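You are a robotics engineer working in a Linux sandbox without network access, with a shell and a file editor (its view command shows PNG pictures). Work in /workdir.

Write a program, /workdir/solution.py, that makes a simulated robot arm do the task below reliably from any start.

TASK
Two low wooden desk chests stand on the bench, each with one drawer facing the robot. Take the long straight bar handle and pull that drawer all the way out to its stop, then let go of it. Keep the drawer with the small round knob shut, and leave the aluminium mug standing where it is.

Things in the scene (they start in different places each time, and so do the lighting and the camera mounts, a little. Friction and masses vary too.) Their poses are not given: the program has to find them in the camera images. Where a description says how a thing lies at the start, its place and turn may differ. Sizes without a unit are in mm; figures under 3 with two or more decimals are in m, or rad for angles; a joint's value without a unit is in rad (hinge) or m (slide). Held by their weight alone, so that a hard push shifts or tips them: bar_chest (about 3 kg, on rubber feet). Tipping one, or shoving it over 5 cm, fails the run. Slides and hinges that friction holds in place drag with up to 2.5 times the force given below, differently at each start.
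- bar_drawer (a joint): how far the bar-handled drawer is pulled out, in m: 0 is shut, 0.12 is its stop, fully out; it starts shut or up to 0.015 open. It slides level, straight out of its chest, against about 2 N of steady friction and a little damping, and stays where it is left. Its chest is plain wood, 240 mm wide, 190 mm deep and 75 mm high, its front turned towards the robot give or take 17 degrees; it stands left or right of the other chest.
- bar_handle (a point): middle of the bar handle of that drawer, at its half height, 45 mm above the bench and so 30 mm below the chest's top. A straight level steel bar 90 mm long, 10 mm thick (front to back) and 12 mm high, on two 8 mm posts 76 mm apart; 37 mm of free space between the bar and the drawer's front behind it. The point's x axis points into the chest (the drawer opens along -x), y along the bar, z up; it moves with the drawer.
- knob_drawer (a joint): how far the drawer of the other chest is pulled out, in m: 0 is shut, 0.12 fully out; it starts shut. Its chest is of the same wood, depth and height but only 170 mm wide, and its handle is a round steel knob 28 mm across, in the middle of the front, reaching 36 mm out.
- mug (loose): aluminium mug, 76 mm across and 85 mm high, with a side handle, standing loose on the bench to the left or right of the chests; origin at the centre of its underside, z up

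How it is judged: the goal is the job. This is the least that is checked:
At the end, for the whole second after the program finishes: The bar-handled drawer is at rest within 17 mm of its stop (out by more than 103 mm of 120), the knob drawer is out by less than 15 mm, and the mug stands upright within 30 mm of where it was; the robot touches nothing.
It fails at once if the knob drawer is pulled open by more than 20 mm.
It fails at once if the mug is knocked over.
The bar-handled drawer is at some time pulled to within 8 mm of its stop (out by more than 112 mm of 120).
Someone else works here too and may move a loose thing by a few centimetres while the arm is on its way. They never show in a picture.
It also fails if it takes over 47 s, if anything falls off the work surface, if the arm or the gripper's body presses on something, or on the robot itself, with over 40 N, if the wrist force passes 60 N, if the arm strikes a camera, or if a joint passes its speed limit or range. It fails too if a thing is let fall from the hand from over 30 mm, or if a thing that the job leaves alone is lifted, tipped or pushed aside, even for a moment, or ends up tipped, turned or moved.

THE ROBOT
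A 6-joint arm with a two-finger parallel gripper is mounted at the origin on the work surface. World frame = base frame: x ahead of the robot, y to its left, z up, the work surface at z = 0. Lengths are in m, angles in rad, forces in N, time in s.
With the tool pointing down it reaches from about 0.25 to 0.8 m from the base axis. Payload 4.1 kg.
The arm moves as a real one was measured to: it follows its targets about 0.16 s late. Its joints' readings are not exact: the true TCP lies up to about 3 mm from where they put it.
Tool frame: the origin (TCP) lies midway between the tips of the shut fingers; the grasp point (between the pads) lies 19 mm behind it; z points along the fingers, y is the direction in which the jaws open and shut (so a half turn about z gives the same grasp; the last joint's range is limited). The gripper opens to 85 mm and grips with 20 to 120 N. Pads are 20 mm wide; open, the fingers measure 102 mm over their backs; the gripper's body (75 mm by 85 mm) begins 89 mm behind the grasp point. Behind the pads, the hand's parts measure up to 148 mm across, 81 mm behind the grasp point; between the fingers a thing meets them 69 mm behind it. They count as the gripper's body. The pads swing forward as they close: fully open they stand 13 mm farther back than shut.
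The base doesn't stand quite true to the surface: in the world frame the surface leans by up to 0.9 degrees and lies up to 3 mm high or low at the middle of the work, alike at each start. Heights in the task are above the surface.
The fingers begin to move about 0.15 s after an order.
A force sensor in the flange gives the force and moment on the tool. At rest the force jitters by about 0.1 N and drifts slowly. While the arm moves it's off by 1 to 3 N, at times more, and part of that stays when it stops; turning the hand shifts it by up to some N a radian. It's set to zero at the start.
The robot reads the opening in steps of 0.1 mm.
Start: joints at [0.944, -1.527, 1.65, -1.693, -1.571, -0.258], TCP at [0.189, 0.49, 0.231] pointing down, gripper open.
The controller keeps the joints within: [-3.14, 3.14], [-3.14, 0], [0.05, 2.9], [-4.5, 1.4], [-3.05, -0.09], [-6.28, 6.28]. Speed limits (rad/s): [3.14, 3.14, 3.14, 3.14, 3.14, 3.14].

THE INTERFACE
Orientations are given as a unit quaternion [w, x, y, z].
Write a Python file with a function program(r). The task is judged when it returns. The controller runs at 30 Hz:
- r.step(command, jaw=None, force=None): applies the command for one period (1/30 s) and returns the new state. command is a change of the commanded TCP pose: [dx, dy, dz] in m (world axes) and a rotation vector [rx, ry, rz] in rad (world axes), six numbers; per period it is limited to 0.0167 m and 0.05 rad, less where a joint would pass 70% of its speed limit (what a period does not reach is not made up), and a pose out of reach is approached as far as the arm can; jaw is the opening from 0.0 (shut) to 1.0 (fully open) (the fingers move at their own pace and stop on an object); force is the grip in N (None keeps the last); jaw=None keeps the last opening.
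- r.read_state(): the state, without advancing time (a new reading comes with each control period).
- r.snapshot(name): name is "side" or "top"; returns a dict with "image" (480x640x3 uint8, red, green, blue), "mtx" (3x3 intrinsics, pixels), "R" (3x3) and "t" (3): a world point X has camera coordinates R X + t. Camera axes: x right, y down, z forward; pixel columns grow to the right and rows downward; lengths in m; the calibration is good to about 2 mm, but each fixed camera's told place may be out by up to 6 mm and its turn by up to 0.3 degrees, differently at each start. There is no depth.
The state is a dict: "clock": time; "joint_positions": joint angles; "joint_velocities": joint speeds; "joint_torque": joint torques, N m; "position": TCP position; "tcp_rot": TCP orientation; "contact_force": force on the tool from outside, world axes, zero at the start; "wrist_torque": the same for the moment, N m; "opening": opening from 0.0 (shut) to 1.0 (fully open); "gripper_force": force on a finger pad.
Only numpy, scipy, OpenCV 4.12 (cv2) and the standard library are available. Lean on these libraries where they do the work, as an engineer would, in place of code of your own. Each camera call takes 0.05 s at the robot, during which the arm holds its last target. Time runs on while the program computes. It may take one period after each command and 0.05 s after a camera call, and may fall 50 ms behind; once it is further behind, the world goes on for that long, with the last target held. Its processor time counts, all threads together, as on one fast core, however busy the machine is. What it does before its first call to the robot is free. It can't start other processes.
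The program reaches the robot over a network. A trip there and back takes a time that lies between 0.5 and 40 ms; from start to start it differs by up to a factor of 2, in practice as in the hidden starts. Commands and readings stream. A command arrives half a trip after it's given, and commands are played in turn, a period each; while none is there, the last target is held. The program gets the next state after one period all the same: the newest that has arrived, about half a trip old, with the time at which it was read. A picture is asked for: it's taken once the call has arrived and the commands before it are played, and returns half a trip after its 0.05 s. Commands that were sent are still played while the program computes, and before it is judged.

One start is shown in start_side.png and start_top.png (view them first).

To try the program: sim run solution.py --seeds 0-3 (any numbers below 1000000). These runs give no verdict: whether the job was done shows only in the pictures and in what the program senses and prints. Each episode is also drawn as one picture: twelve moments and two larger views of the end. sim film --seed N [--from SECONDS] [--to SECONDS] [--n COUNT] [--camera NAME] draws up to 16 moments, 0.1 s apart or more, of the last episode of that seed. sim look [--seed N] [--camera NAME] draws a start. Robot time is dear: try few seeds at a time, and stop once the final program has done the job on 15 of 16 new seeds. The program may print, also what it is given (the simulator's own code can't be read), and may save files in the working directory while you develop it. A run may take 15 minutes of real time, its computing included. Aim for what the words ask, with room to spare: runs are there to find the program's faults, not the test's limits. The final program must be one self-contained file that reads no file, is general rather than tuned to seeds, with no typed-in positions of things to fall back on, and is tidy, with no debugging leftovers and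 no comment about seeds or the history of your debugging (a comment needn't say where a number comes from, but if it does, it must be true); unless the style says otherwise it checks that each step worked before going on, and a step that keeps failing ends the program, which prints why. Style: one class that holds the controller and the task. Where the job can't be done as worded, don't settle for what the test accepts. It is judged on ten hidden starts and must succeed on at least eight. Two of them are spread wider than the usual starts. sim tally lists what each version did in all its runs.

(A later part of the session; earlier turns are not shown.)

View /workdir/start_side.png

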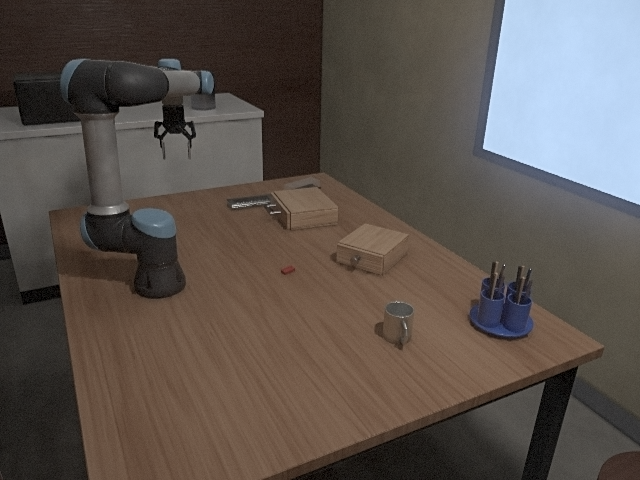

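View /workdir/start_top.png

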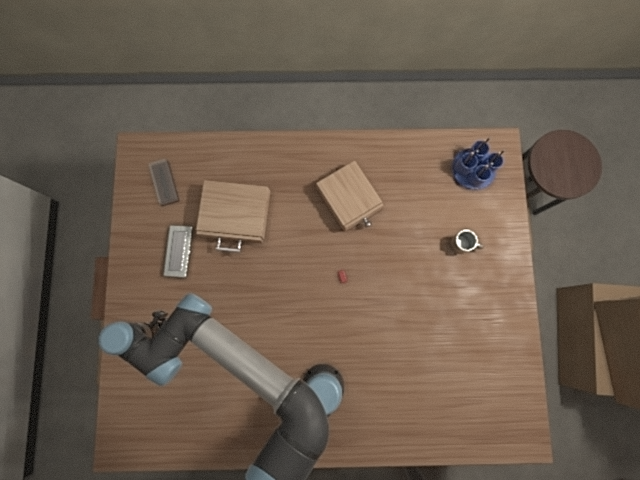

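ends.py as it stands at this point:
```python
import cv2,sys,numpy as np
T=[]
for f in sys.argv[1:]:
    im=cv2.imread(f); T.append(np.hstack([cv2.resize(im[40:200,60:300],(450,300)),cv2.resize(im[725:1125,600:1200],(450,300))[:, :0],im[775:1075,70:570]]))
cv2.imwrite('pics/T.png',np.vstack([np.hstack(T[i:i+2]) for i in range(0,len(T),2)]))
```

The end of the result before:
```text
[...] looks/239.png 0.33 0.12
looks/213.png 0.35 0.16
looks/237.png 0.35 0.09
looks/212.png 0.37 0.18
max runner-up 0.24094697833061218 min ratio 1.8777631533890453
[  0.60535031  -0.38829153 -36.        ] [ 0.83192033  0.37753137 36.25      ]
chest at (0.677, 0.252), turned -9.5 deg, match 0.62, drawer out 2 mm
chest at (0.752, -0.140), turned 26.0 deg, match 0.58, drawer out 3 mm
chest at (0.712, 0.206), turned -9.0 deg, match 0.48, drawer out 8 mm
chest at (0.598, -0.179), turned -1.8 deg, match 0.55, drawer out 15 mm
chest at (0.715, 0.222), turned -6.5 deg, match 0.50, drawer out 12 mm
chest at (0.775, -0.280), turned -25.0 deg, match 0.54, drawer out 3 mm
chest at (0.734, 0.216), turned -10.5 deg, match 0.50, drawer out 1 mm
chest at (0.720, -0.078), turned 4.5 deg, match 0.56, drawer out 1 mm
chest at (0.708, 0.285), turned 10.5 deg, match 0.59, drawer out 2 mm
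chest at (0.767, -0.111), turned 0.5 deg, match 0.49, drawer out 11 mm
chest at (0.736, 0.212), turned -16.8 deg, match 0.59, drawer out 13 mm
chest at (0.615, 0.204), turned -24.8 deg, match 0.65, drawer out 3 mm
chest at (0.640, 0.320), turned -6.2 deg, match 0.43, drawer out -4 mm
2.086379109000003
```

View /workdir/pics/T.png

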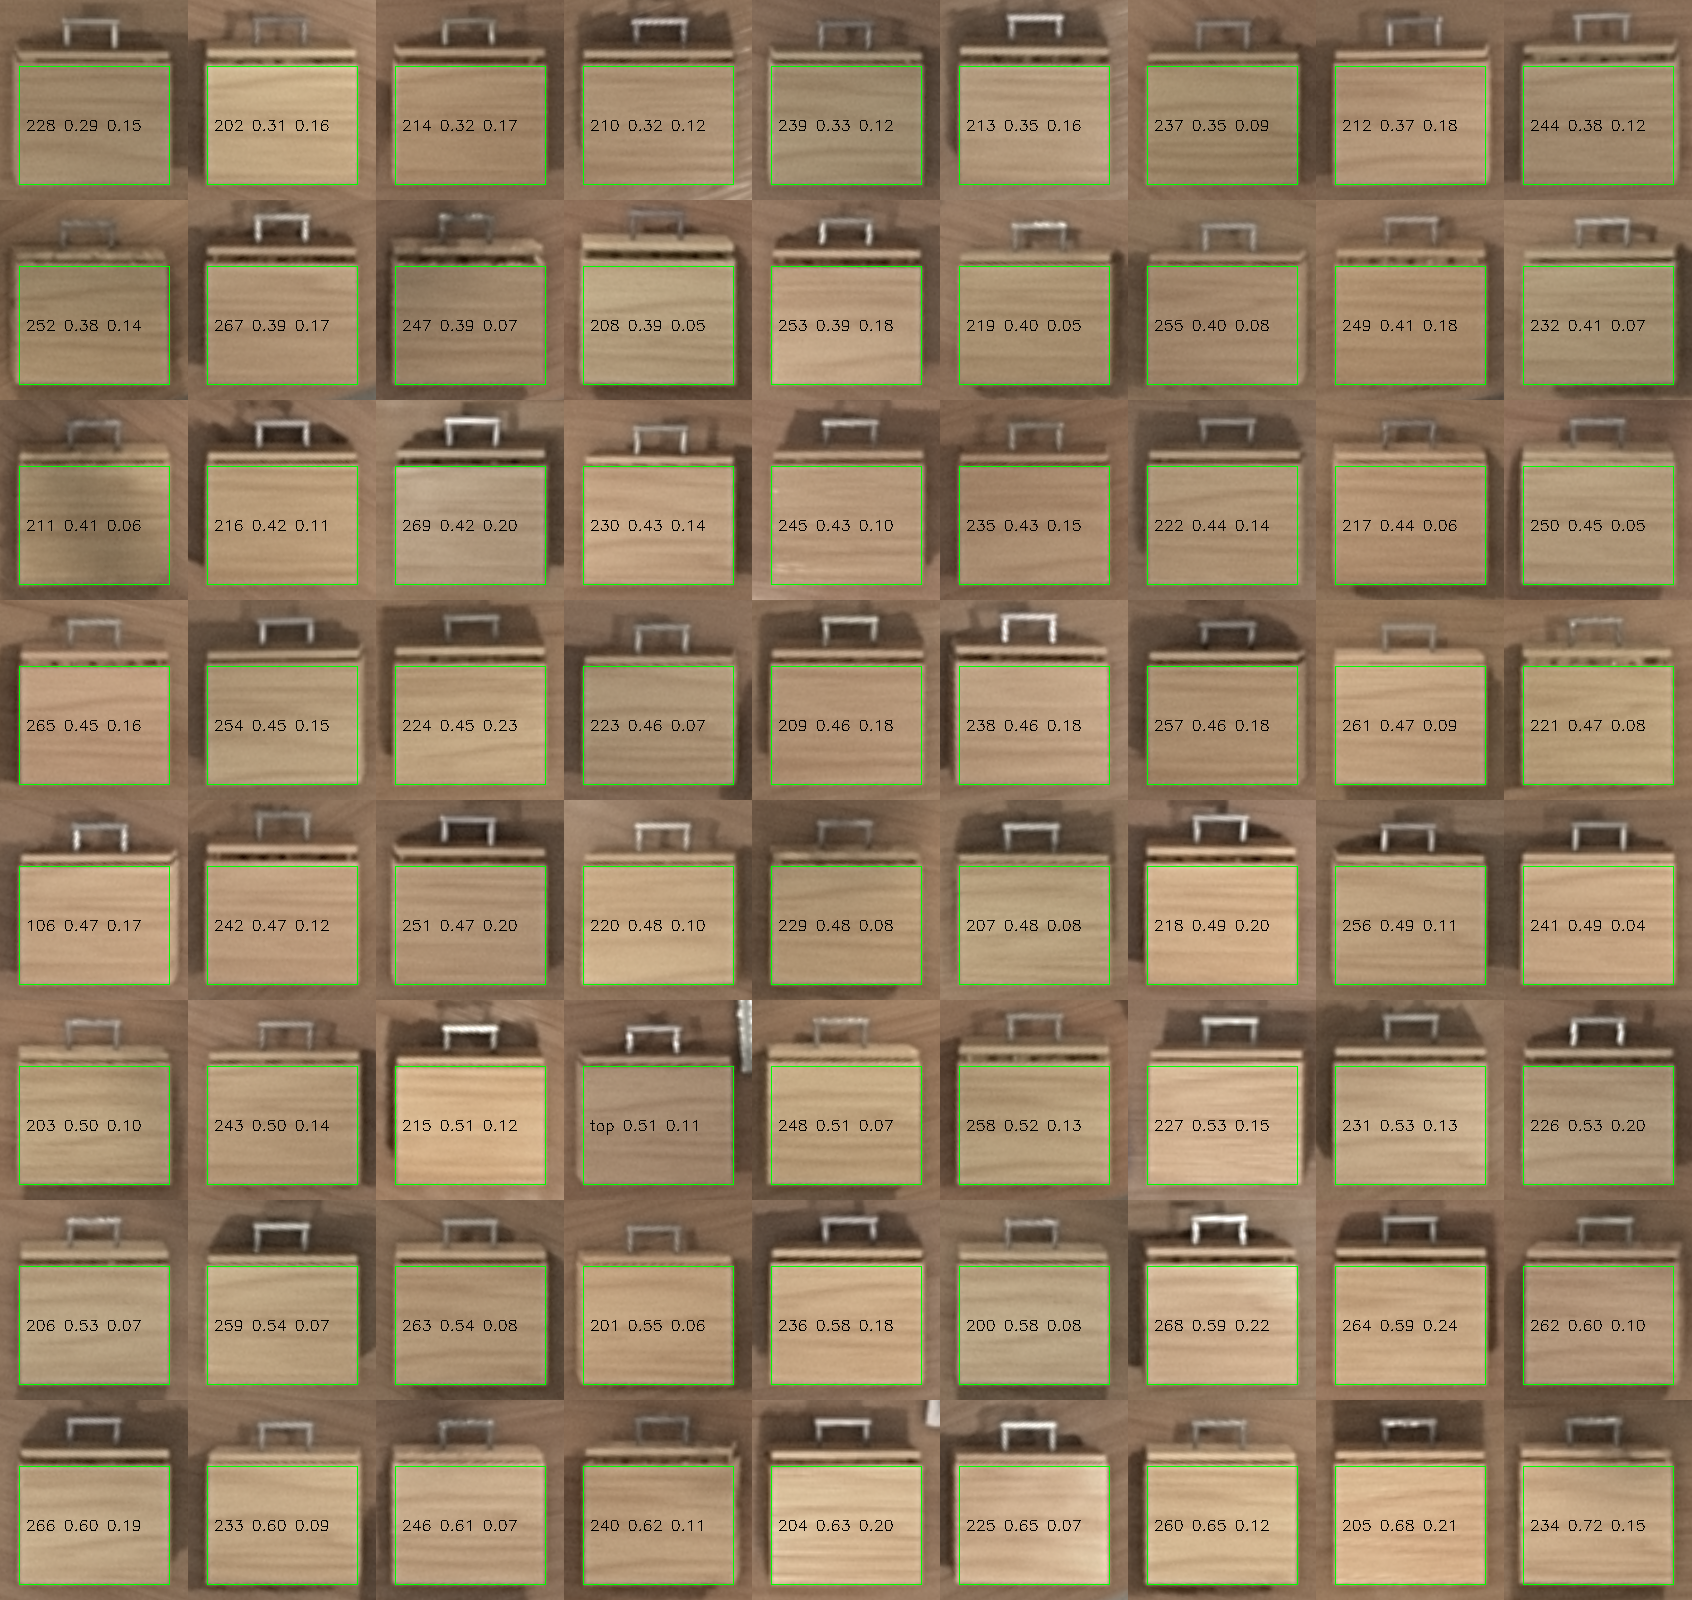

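```bash
cd /workdir; sed -n '1,70p;140,400p' solution.py
```

```text
"""Pull the bar-handled drawer out to its stop and let go of it.

The wide chest and its bar are found in the top camera's picture. The hand comes
down with one finger behind the bar, grips it, and pulls until it feels the stop.
A last picture confirms the result.

Chest axes: u points into the chest, v along the bar, z up.
"""
import cv2
import numpy as np
from scipy.spatial.transform import Rotation

# Chest and handle (m).
CHEST_WIDTH, CHEST_DEPTH, CHEST_HEIGHT = 0.240, 0.190, 0.075
BAR_TOP, BAR_THICKNESS, BAR_GAP = 0.051, 0.010, 0.037
BAR_SHUT = 0.150            # chest centre to bar, drawer shut
TRAVEL, START_PLAY = 0.120, 0.015

# Hand (m, N).
JAW_SPAN, FINGER_THICKNESS = 0.085, 0.0085
ENTRY_OPENING, RELEASE_OPENING = 0.066, 0.038
TIP_SETBACK = 0.007         # fingertips behind the TCP at the entry opening
GRIP_FORCE = 25.0

# TCP heights, and its distance from the base axis when out of the camera's way (m).
CRUISE_Z, HOVER_Z, GRASP_Z = 0.20, 0.088, 0.030
PARK_RADIUS = 0.45

# Speeds (m/s, rad/s).
CRUISE_SPEED, TURN_SPEED, LIFT_SPEED = 0.35, 1.0, 0.12
PROBE_SPEED, PULL_SPEED, CREEP_SPEED = 0.011, 0.045, 0.008
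CLOSE_SPEED = 0.04

# Force handling.
TOUCH_FORCE = 5.0           # N, ends a guarded descent
STOP_FORCE = 4.0            # N above the drawer's drag, marks the stop
YIELD_FORCE = 8.0           # N, more than the drawer's drag: the closing hand gives way
JAM_FORCE = 15.0            # N, ends any pull
DEAD_BAND = 2.0             # N
COMPLIANCE = 0.0003         # m/s per N

# Vision.
MIN_MATCH = 0.18
POSITION_DOUBT = 0.020      # m, camera and arm errors together

DT = 1 / 30
TIME_LIMIT = 47.0
UP = np.array([0.0, 0.0, 1.0])


class StepFailed(Exception):
    """A step did not work; the message says why."""


class DrawerOpener:
    """Perception, arm control and the task."""

    def __init__(self, robot):
        self.robot = robot
        self.state = robot.read_state()
        self.target = np.array(self.state["position"], float)
        self.target_rot = Rotation.from_quat(np.roll(self.state["tcp_rot"], -1))
        self.view = None        # latest top picture, with its calibration
        self.centre = None      # middle of the chest, on the bench
        self.yaw = None         # direction of u
        self.extension = None   # how far the drawer is out
        self.most_out = START_PLAY  # how far it can be out at most

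    # ------------------------------------------------------------ vision

        pitch = us[1] - us[0]
        window = np.ones((int((self.most_out + 0.02) / pitch) | 1, 5), np.uint8)
        bar = cv2.dilate(self.bar_match(origin, yaw, us, vs), window)
        bar = self.shifted(bar, -BAR_SHUT - self.most_out / 2, 0, pitch)
        return self.outline_match(origin, yaw, us, vs) * bar

    def best_pose(self, match, origin, yaws, reach, border, pitch):
        """Score, centre and yaw of the best match within `reach` of the origin."""
        span = np.arange(-reach - border, reach + border, pitch)
        inner = np.abs(span) <= reach
        poses = []
        for yaw in yaws:
            scores = match(origin, yaw, span, span)[np.ix_(inner, inner)]
            _, score, _, (col, row) = cv2.minMaxLoc(scores)
            u, v = self.axes(yaw)
            poses.append((score, origin + span[inner][row] * u + span[inner][col] * v, yaw))
        return max(poses, key=lambda pose: pose[0])

    def locate(self, origin, yaws, reach):
        """Find the chest near the origin, and measure how far its drawer is out."""
        for retry in (False, True):
            if retry:
                self.swing_aside(0.5)
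            self.photograph()
            score, centre, yaw = self.best_pose(self.chest_match, origin, yaws, reach, 0.30, 0.004)
            if score > MIN_MATCH:
                break
        else:
            raise StepFailed(f"no chest with a bar handle in view (best match {score:.2f})")
        _, self.centre, self.yaw = self.best_pose(
            self.outline_match, centre, yaw + np.radians(np.arange(-3, 3.1, 0.25)), 0.012, 0.14, 0.001)
        us = np.arange(-0.03 - self.most_out, 0.03, 0.001) - BAR_SHUT
        vs = np.arange(-0.06, 0.06, 0.001)
        bar = self.bar_match(self.centre, self.yaw, us, vs)[:, len(vs) // 2]
        self.extension = -us[bar.argmax()] - BAR_SHUT
        print(f"chest at ({self.centre[0]:.3f}, {self.centre[1]:.3f}), "
              f"turned {np.degrees(self.yaw):.1f} deg, match {score:.2f}, "
              f"drawer out {1000 * self.extension:.0f} mm")

    def search(self):
        """Look for the chest over all the bench ahead of the robot."""
        self.locate(np.array([0.6, 0.0, 0.0]), np.radians(np.arange(-60, 61, 4)), 0.55)

    def chest_moved(self):
        """Whether the outline, partly hidden by the arm, now fits much better elsewhere."""
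        self.photograph()
        here, _, _ = self.best_pose(self.outline_match, self.centre, [self.yaw], 0.005, 0.14, 0.002)
        yaws = self.yaw + np.radians(np.arange(-12, 13, 2))
        best, _, _ = self.best_pose(self.outline_match, self.centre, yaws, 0.07, 0.14, 0.002)
        return best > max(MIN_MATCH, 1.3 * here)

    def relocate(self):
        """Take the arm out of the camera's way and look at the chest again."""
        self.swing_aside(1.1)
        self.most_out = TRAVEL
        self.locate(self.centre, self.yaw + np.radians(np.arange(-18, 19, 3)), 0.12)

    # ------------------------------------------------------------ arm control

    def step(self, shift=(0, 0, 0), turn=(0, 0, 0), opening=None):
        jaw = None if opening is None else opening / JAW_SPAN
        self.state = self.robot.step(np.concatenate([shift, turn]), jaw=jaw, force=GRIP_FORCE)
        self.target = self.target + shift
        self.target_rot = Rotation.from_rotvec(turn) * self.target_rot

    def force(self):
        return np.asarray(self.state["contact_force"])

    def opening(self):
        return self.state["opening"] * JAW_SPAN

    def wait(self, seconds):
        """Hold still; returns the mean force over the last few periods."""
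        forces = []
        for _ in range(round(seconds / DT)):
            self.step()
            forces.append(self.force())
        return np.mean(forces[-4:], axis=0)

    def move(self, goal, speed, rot=None, opening=None):
        """Smooth move of the commanded pose, in an arc that keeps clear of the base."""
        start, end = (np.array([np.hypot(x, y), np.arctan2(y, x), z])
                      for x, y, z in (self.target, goal))
        length = np.linalg.norm((end - start) * [1, max(start[0], end[0]), 1])
        turn = np.zeros(3) if rot is None else (rot * self.target_rot.inv()).as_rotvec()
        seconds = np.pi / 2 * max(length / speed, np.linalg.norm(turn) / TURN_SPEED)
        shares = (1 - np.cos(np.linspace(0, np.pi, max(int(seconds / DT), 8) + 2))) / 2
        for before, share in zip(shares, shares[1:]):
            radius, bearing, z = start + share * (end - start)
            point = radius * self.axes(bearing)[0] + z * UP
            self.step(point - self.target, (share - before) * turn, opening)

    def swing_aside(self, angle):
        """Rise to cruise height and swing to the left about the base."""
        self.move(np.append(self.target[:2], CRUISE_Z), CRUISE_SPEED)
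        bearing = np.arctan2(self.target[1], self.target[0]) + angle
        self.move(PARK_RADIUS * self.axes(bearing)[0] + CRUISE_Z * UP, CRUISE_SPEED)
        self.wait(0.2)

    def halt(self):
        """Take back the lead that the commanded pose has over the lagging arm."""
        self.step(np.clip(self.state["position"] - self.target, -0.009, 0.009))

    def give_way(self, load, axes):
        """One period's shift that yields to the load along the given axes."""
        parts = np.array(axes) @ load
        excess = parts - np.clip(parts, -DEAD_BAND, DEAD_BAND)
        return COMPLIANCE * DT * np.clip(excess, -20, 20) @ np.array(axes)

    def relax(self, rest, axes):
        """Let the load on the hand die away for a moment."""
        for _ in range(12):
            self.step(self.give_way(self.force() - rest, axes))

    # ------------------------------------------------------------ task

    def entry_point(self):
        """Where the open hand's far finger is in the middle of the gap behind the bar."""
        u, _ = self.axes(self.yaw)
        gap_middle = (BAR_THICKNESS + BAR_GAP) / 2 - BAR_SHUT - self.extension
        return self.centre + (gap_middle - (ENTRY_OPENING + FINGER_THICKNESS) / 2) * u

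    def approach(self):
        """Bring the open hand above the bar, jaws across it."""
        u, v = self.axes(self.yaw)
        rot = Rotation.from_matrix(np.column_stack([v, u, -UP]))
        self.move(self.entry_point() + CRUISE_Z * UP, CRUISE_SPEED, rot, ENTRY_OPENING)
        self.move(self.entry_point() + HOVER_Z * UP, CRUISE_SPEED / 2)
        self.wait(0.4)
        miss = np.linalg.norm(self.state["position"] - self.target)
        if miss > 0.004:
            raise StepFailed(f"the hand stopped {1000 * miss:.0f} mm from its place above the bar")

    def descend(self):
        """Lower the hand to grasp height; returns the height of a touch on the way, or None."""
        rest = self.wait(0.3)
        while self.state["position"][2] > GRASP_Z + 0.001:
            self.step(-np.clip(self.target[2] - GRASP_Z, 0, PROBE_SPEED * DT) * UP)
            if np.linalg.norm(self.force() - rest) > TOUCH_FORCE:
                height = self.state["position"][2]
                self.step((height + 0.002 - self.target[2]) * UP)
                return height
            self.check_time(3.0)
        return None

    def straddle(self):
        """Get a finger down behind the bar, sidestepping whatever it lands on."""
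        u, _ = self.axes(self.yaw)
        for _ in range(3):
            height = self.descend()
            if height is None:
                return
            on_bar = height + TIP_SETBACK < (BAR_TOP + CHEST_HEIGHT) / 2
            print(f"touched the {'bar' if on_bar else 'chest'} at z = {1000 * height:.0f} mm")
            self.move(self.target + 0.005 * UP, LIFT_SPEED)
            self.move(self.target + (0.014 if on_bar else -0.014) * u, LIFT_SPEED)
            self.wait(0.2)
        raise StepFailed("the finger did not find the gap behind the bar")

    def grasp(self):
        """Close slowly, yielding to the bar; returns the force reading of the free hand."""
        u, v = self.axes(self.yaw)
        rest = self.wait(0.3)
        opening = ENTRY_OPENING
        while opening > 0:
            push = (self.force() - rest) @ u
            if abs(push) > YIELD_FORCE and not self.holding():
                self.step(np.sign(push) * PROBE_SPEED * DT * u)
            else:
                opening = max(opening - CLOSE_SPEED * DT, 0.0)
                self.step(opening=opening)
            self.check_time(3.0)
        self.relax(rest, [u, v, UP])
        if not self.holding():
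            raise StepFailed(f"the jaws closed to {1000 * self.opening():.1f} mm, not on the bar")
        return rest

    def holding(self):
        return abs(self.opening() - BAR_THICKNESS) < 0.005

    def pull(self, rest):
        """Draw the drawer out, creeping over the last stretch, until the stop is felt."""
        u, v = self.axes(self.yaw)
        stop = self.centre - (BAR_SHUT + TRAVEL) * u
        speed, drags = 0.0, []
        while True:
            left = (self.target - stop) @ u
            wanted = np.clip(3 * (left - POSITION_DOUBT), CREEP_SPEED, PULL_SPEED)
            speed = min(wanted, speed + 0.1 * DT)
            self.step(-speed * DT * u + self.give_way(self.force() - rest, [v, UP]))
            drags.append((self.force() - rest) @ u)
            near = left < POSITION_DOUBT
            rise = drags[-1] - np.median(drags[-30:])
            if not self.holding():
                raise StepFailed("the bar slipped from the jaws")
            if near and (rise > STOP_FORCE or drags[-1] > JAM_FORCE):
                break
            if drags[-1] > JAM_FORCE:
                raise StepFailed(f"the drawer jammed {1000 * left:.0f} mm short of its stop")
            if left < -1.5 * POSITION_DOUBT:
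                raise StepFailed("no stop was felt at the end of the travel")
            self.check_time(3.0)
        self.halt()
        self.relax(rest, [u, v, UP])
        print(f"felt the stop {-1000 * left:+.0f} mm from where it was expected")

    def let_go(self):
        """Open the jaws enough to clear the bar and lift the hand out."""
        for opening in np.linspace(self.opening(), max(self.opening(), RELEASE_OPENING), 12):
            self.step(opening=opening)
        self.wait(0.4)
        if self.opening() < RELEASE_OPENING - 0.005:
            raise StepFailed("the jaws did not open")
        self.move(np.append(self.target[:2], max(self.target[2], HOVER_Z)), LIFT_SPEED)

    def check_time(self, needed):
        if self.state["clock"] + needed > TIME_LIMIT - 2.0:
            raise StepFailed("out of time")

    def attempt(self, first):
        """One try at the job, ending with the hand clear of the drawer."""
        try:
            self.approach()
            if first and self.chest_moved():
                raise StepFailed("the chest has been moved")
            self.straddle()
            self.pull(self.grasp())
        except StepFailed as failure:
            self.halt()
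            print(f"attempt failed: {failure}")
        self.let_go()

    def run(self):
        self.search()
        for number in range(3):
            self.check_time(15.0)
            self.attempt(first=number == 0)
            self.check_time(5.0)
            self.relocate()
            if self.extension > TRAVEL - 0.006:
                print("done: the drawer is out at its stop")
                return
        raise StepFailed("the drawer is still not out after three attempts")


def program(r):
    try:
        DrawerOpener(r).run()
    except StepFailed as failure:
        print(f"giving up: {failure}")
```

```bash
cd /workdir; sim run solution.py --seeds 300-307 | grep -v -e drawn -e printed: | cut -c1-130 | sed 's/(forces.*limit)//'
```

```text
seed 300: ran (27.18 s, 1.1 s of it while the program computed)
  peaks : {'wrist_N': 10.42, 'joint_speed': 0.24}
    chest at (0.708, -0.318), turned -37.5 deg, match 0.52, drawer out 8 mm
    felt the stop +2 mm from where it was expected
    chest at (0.708, -0.318), turned -37.5 deg, match 0.52, drawer out 119 mm
    done: the drawer is out at its stop
seed 301: ran (29.03 s, 1.32 s of it while the program computed)
  peaks : {'wrist_N': 10.23, 'joint_speed': 0.23}
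    chest at (0.749, -0.252), turned 25.2 deg, match 0.71, drawer out 2 mm
    felt the stop +1 mm from where it was expected
    chest at (0.749, -0.252), turned 25.2 deg, match 0.69, drawer out 120 mm
    done: the drawer is out at its stop
seed 302: ran (29.23 s, 1.22 s of it while the program computed)
  peaks : {'wrist_N': 10.49, 'joint_speed': 0.24}
    chest at (0.664, -0.348), turned 9.5 deg, match 0.51, drawer out 9 mm
    felt the stop +9 mm from where it was expected
    chest at (0.663, -0.349), turned 9.5 deg, match 0.61, drawer out 118 mm
    done: the drawer is out at its stop
seed 303: ran (26.85 s, 1.31 s of it while the program computed)
  peaks : {'wrist_N': 11.16, 'joint_speed': 0.27}
    chest at (0.662, -0.197), turned -14.0 deg, match 0.48, drawer out 8 mm
    felt the stop +6 mm from where it was expected
    chest at (0.661, -0.197), turned -14.0 deg, match 0.56, drawer out 119 mm
    done: the drawer is out at its stop
seed 304: ran (25.38 s, 1.12 s of it while the program computed)
  peaks : {'wrist_N': 11.4, 'joint_speed': 0.24}
    chest at (0.714, 0.244), turned -7.8 deg, match 0.58, drawer out -1 mm
    felt the stop +3 mm from where it was expected
    chest at (0.714, 0.244), turned -7.8 deg, match 0.60, drawer out 120 mm
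    done: the drawer is out at its stop
seed 305: ran (26.25 s, 1.08 s of it while the program computed)
  peaks : {'wrist_N': 11.73, 'joint_speed': 0.27}
    chest at (0.606, -0.132), turned -2.8 deg, match 0.42, drawer out 5 mm
    felt the stop +3 mm from where it was expected
    chest at (0.605, -0.132), turned -2.8 deg, match 0.49, drawer out 118 mm
    done: the drawer is out at its stop
seed 306: ran (28.37 s, 0.99 s of it while the program computed)
  peaks : {'wrist_N': 12.91, 'joint_speed': 0.23}
    chest at (0.765, -0.246), turned 4.0 deg, match 0.52, drawer out -0 mm
    felt the stop +5 mm from where it was expected
    chest at (0.765, -0.246), turned 3.7 deg, match 0.58, drawer out 119 mm
    done: the drawer is out at its stop
seed 307: ran (25.63 s, 1.16 s of it while the program computed)
  peaks : {'wrist_N': 12.56, 'joint_speed': 0.31}
    chest at (0.678, 0.277), turned 7.8 deg, match 0.55, drawer out -0 mm
    felt the stop +8 mm from where it was expected
    chest at (0.678, 0.277), turned 8.0 deg, match 0.51, drawer out 119 mm
    done: the drawer is out at its stop
8 run
```

```bash
cd /workdir; sim run solution.py --seeds 308-315 | grep -v -e drawn -e printed: | cut -c1-130 | sed 's/(forces.*limit)//'; sim tally
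python3 - <<'E'
import cv2,glob,numpy as np
T=[]
for s in range(300,316):
    im=cv2.imread(glob.glob(f'pics/film_*_{s}.png')[0])
    T.append(np.hstack([cv2.resize(im[56:196,90:300],(300,200)),cv2.resize(im[787:1067,780:1200],(300,200),interpolation=cv2.INTER_AREA),cv2.resize(im[785:1015,90:530],(383,200),interpolation=cv2.INTER_AREA)]))
cv2.imwrite('pics/T.png',np.vstack([np.hstack(T[i:i+2]) for i in range(0,16,2)]))
E
```

View /workdir/pics/T.png

```text
seed 308: ran (28.62 s, 1.31 s of it while the program computed)
  peaks : {'wrist_N': 11.98, 'joint_speed': 0.23}
    chest at (0.701, -0.361), turned 2.2 deg, match 0.39, drawer out 1 mm
    felt the stop +0 mm from where it was expected
    chest at (0.701, -0.361), turned 2.0 deg, match 0.43, drawer out 118 mm
    done: the drawer is out at its stop
seed 309: ran (26.88 s, 1.49 s of it while the program computed)
  peaks : {'wrist_N': 11.21, 'joint_speed': 0.28}
    chest at (0.726, 0.243), turned 8.5 deg, match 0.42, drawer out 5 mm
    felt the stop +13 mm from where it was expected
    chest at (0.727, 0.242), turned 8.8 deg, match 0.50, drawer out 119 mm
    done: the drawer is out at its stop
seed 310: ran (26.62 s, 1.54 s of it while the program computed)
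  peaks : {'wrist_N': 10.21, 'joint_speed': 0.33}
    chest at (0.700, 0.346), turned 15.0 deg, match 0.55, drawer out 10 mm
    felt the stop +13 mm from where it was expected
    chest at (0.700, 0.346), turned 15.5 deg, match 0.65, drawer out 123 mm
    done: the drawer is out at its stop
seed 311: ran (26.43 s, 0.92 s of it while the program computed)
  peaks : {'wrist_N': 13.03, 'joint_speed': 0.26}
    chest at (0.737, 0.308), turned 6.2 deg, match 0.40, drawer out -0 mm
    felt the stop +11 mm from where it was expected
    chest at (0.736, 0.308), turned 6.2 deg, match 0.47, drawer out 120 mm
    done: the drawer is out at its stop
seed 312: ran (24.51 s, 1.38 s of it while the program computed)
  peaks : {'wrist_N': 10.02, 'joint_speed': 0.24}
    chest at (0.731, 0.137), turned -16.5 deg, match 0.54, drawer out 6 mm
    felt the stop -8 mm from where it was expected
    chest at (0.731, 0.137), turned -16.2 deg, match 0.53, drawer out 119 mm
    done: the drawer is out at its stop
seed 313: ran (25.83 s, 1.09 s of it while the program computed)
  peaks : {'wrist_N': 10.21, 'joint_speed': 0.23}
    chest at (0.765, 0.227), turned -20.8 deg, match 0.50, drawer out 13 mm
    felt the stop +4 mm from where it was expected
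    chest at (0.765, 0.227), turned -20.5 deg, match 0.53, drawer out 120 mm
    done: the drawer is out at its stop
seed 314: ran (25.77 s, 0.82 s of it while the program computed)
  peaks : {'wrist_N': 12.71, 'joint_speed': 0.26}
    chest at (0.600, -0.326), turned -29.2 deg, match 0.56, drawer out 4 mm
    felt the stop -3 mm from where it was expected
    chest at (0.600, -0.326), turned -29.2 deg, match 0.60, drawer out 118 mm
    done: the drawer is out at its stop
seed 315: ran (24.27 s, 1.29 s of it while the program computed)
  peaks : {'wrist_N': 11.93, 'joint_speed': 0.27}
    chest at (0.664, 0.360), turned -0.5 deg, match 0.34, drawer out 14 mm
    felt the stop -1 mm from where it was expected
    chest at (0.663, 0.360), turned -0.8 deg, match 0.35, drawer out 119 mm
    done: the drawer is out at its stop
8 run
version 1, grab.py: 12 runs, on seeds 0-11; peak wrist force 0 N, highest fall 0 mm, largest shift of a thing to be left alone 0 mm
version 2, dev.py: 2 runs, on seeds 0-1; peak wrist force 12 N, highest fall 0 mm, largest shift of a thing to be left alone 0 mm
version 3, dev.py: 2 runs, on seeds 0-1; peak wrist force 14 N, highest fall 0 mm, largest shift of a thing to be left alone 0 mm
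version 4, dev.py: 2 runs, on seeds 0-1; peak wrist force 12 N, highest fall 0 mm, largest shift of a thing to be left alone 0 mm
version 5, dev.py: 2 runs, on seeds 2-3; peak wrist force 12 N, highest fall 0 mm, largest shift of a thing to be left alone 0 mm
version 6, solution.py: 8 runs, on seeds 100-107; peak wrist force 12 N, highest fall 0 mm, largest shift of a thing to be left alone 0 mm
version 7, solution.py as it stands: 16 runs, on seeds 300-315; peak wrist force 13 N, highest fall 0 mm, largest shift of a thing to be left alone 0 mm
```

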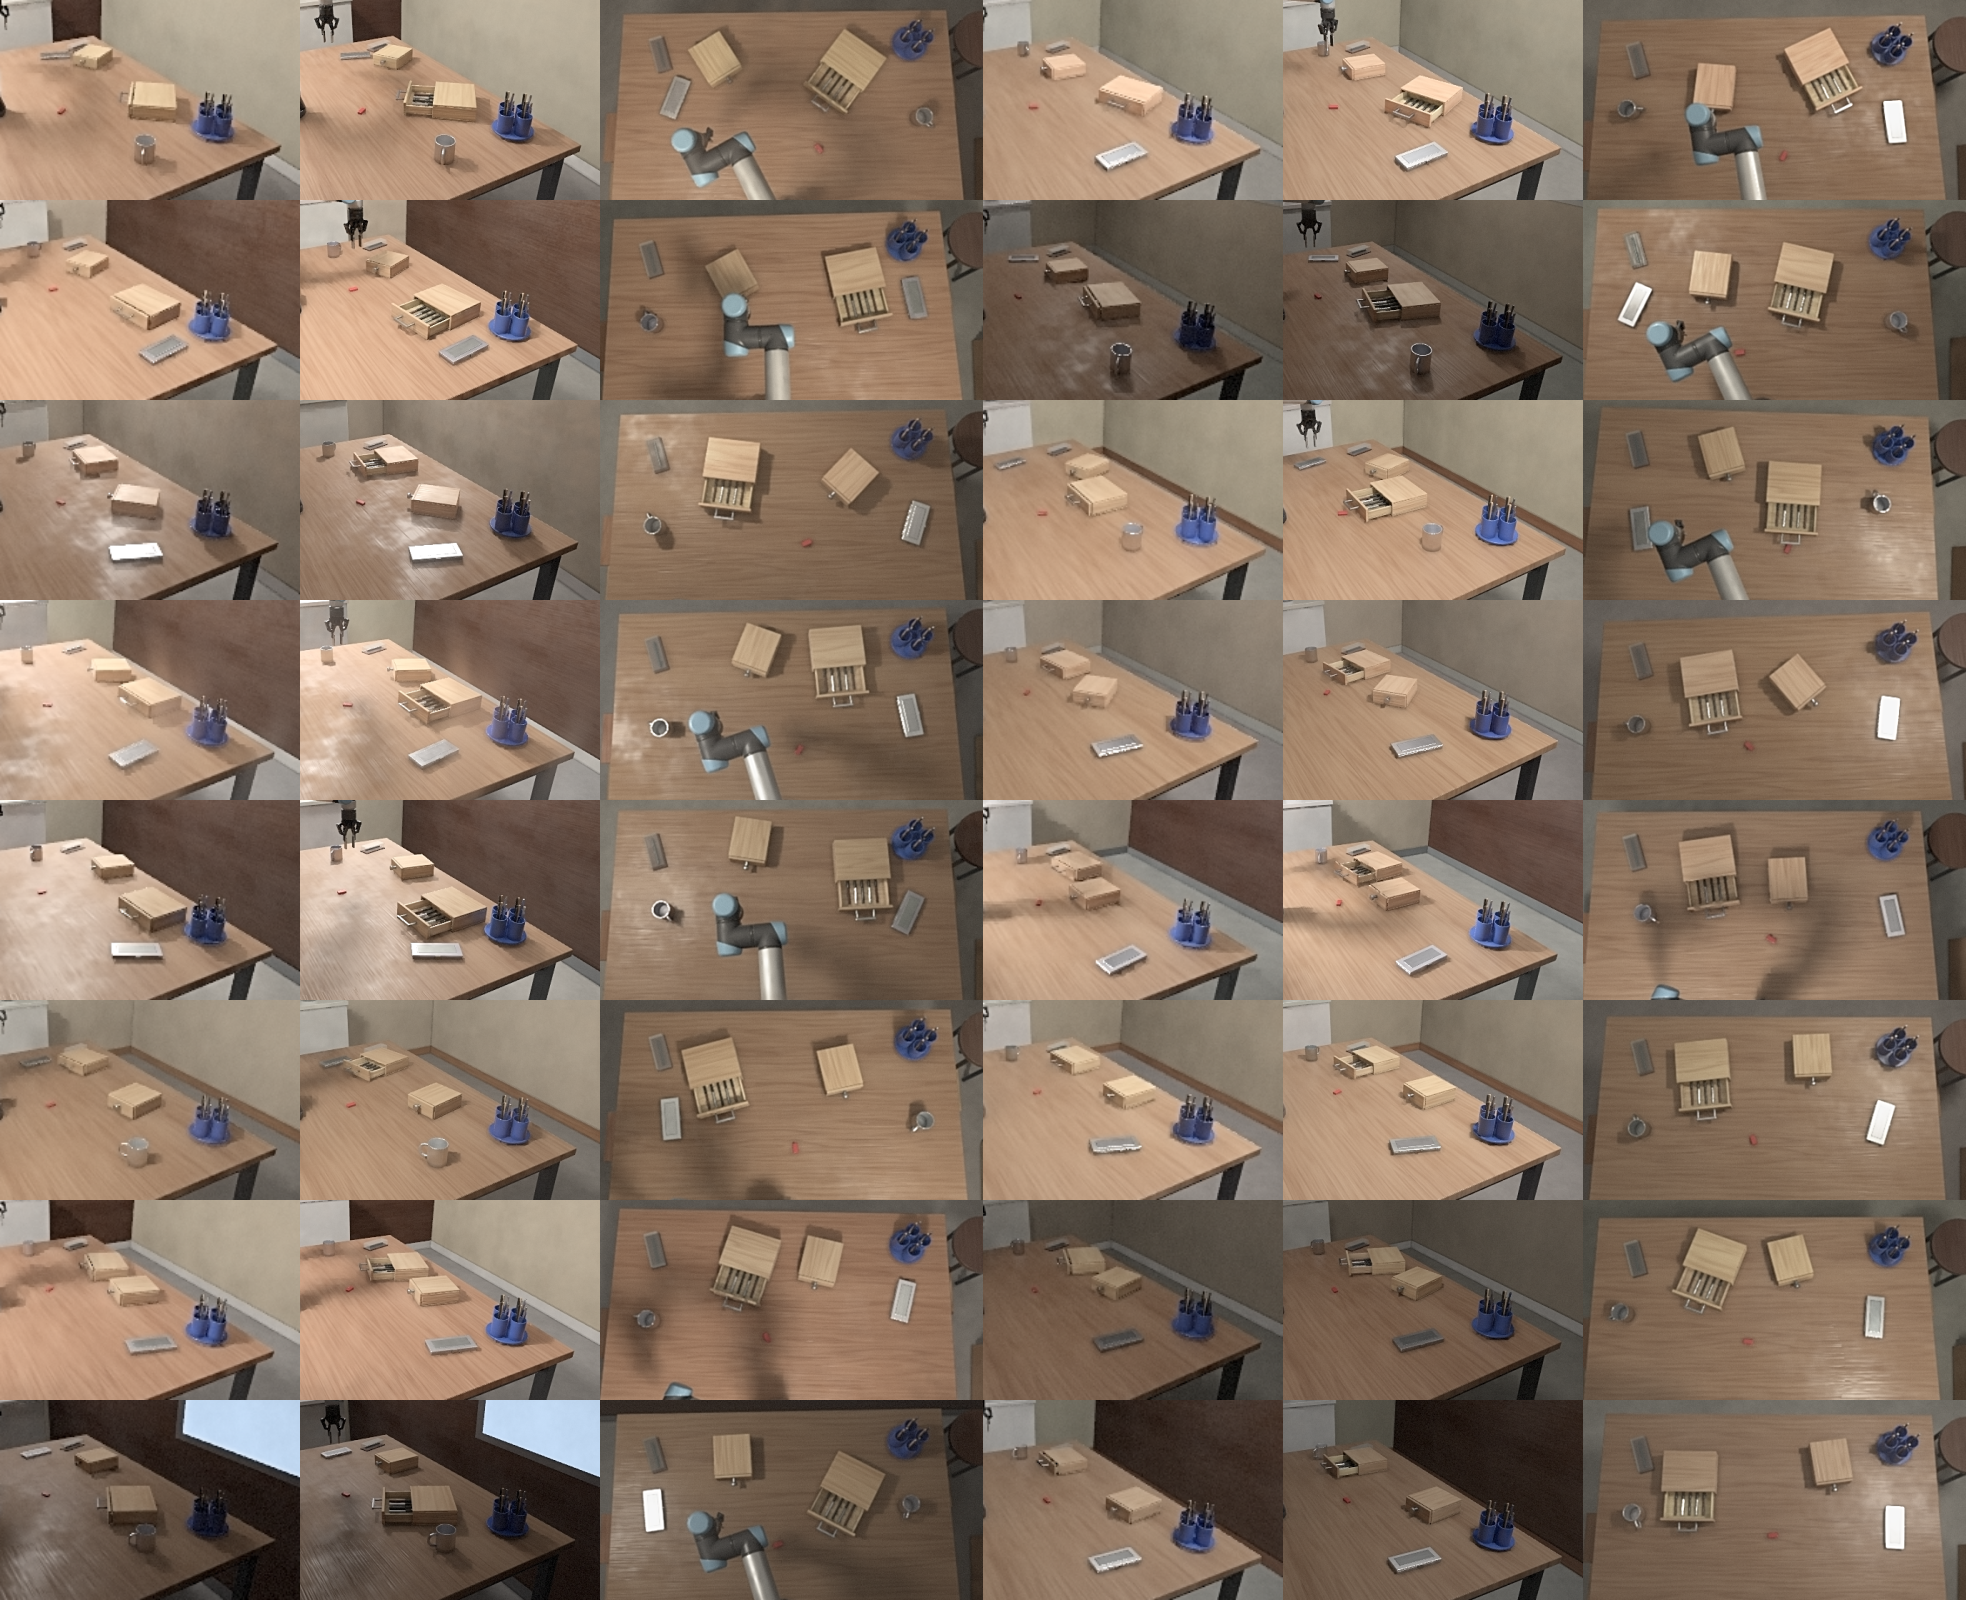

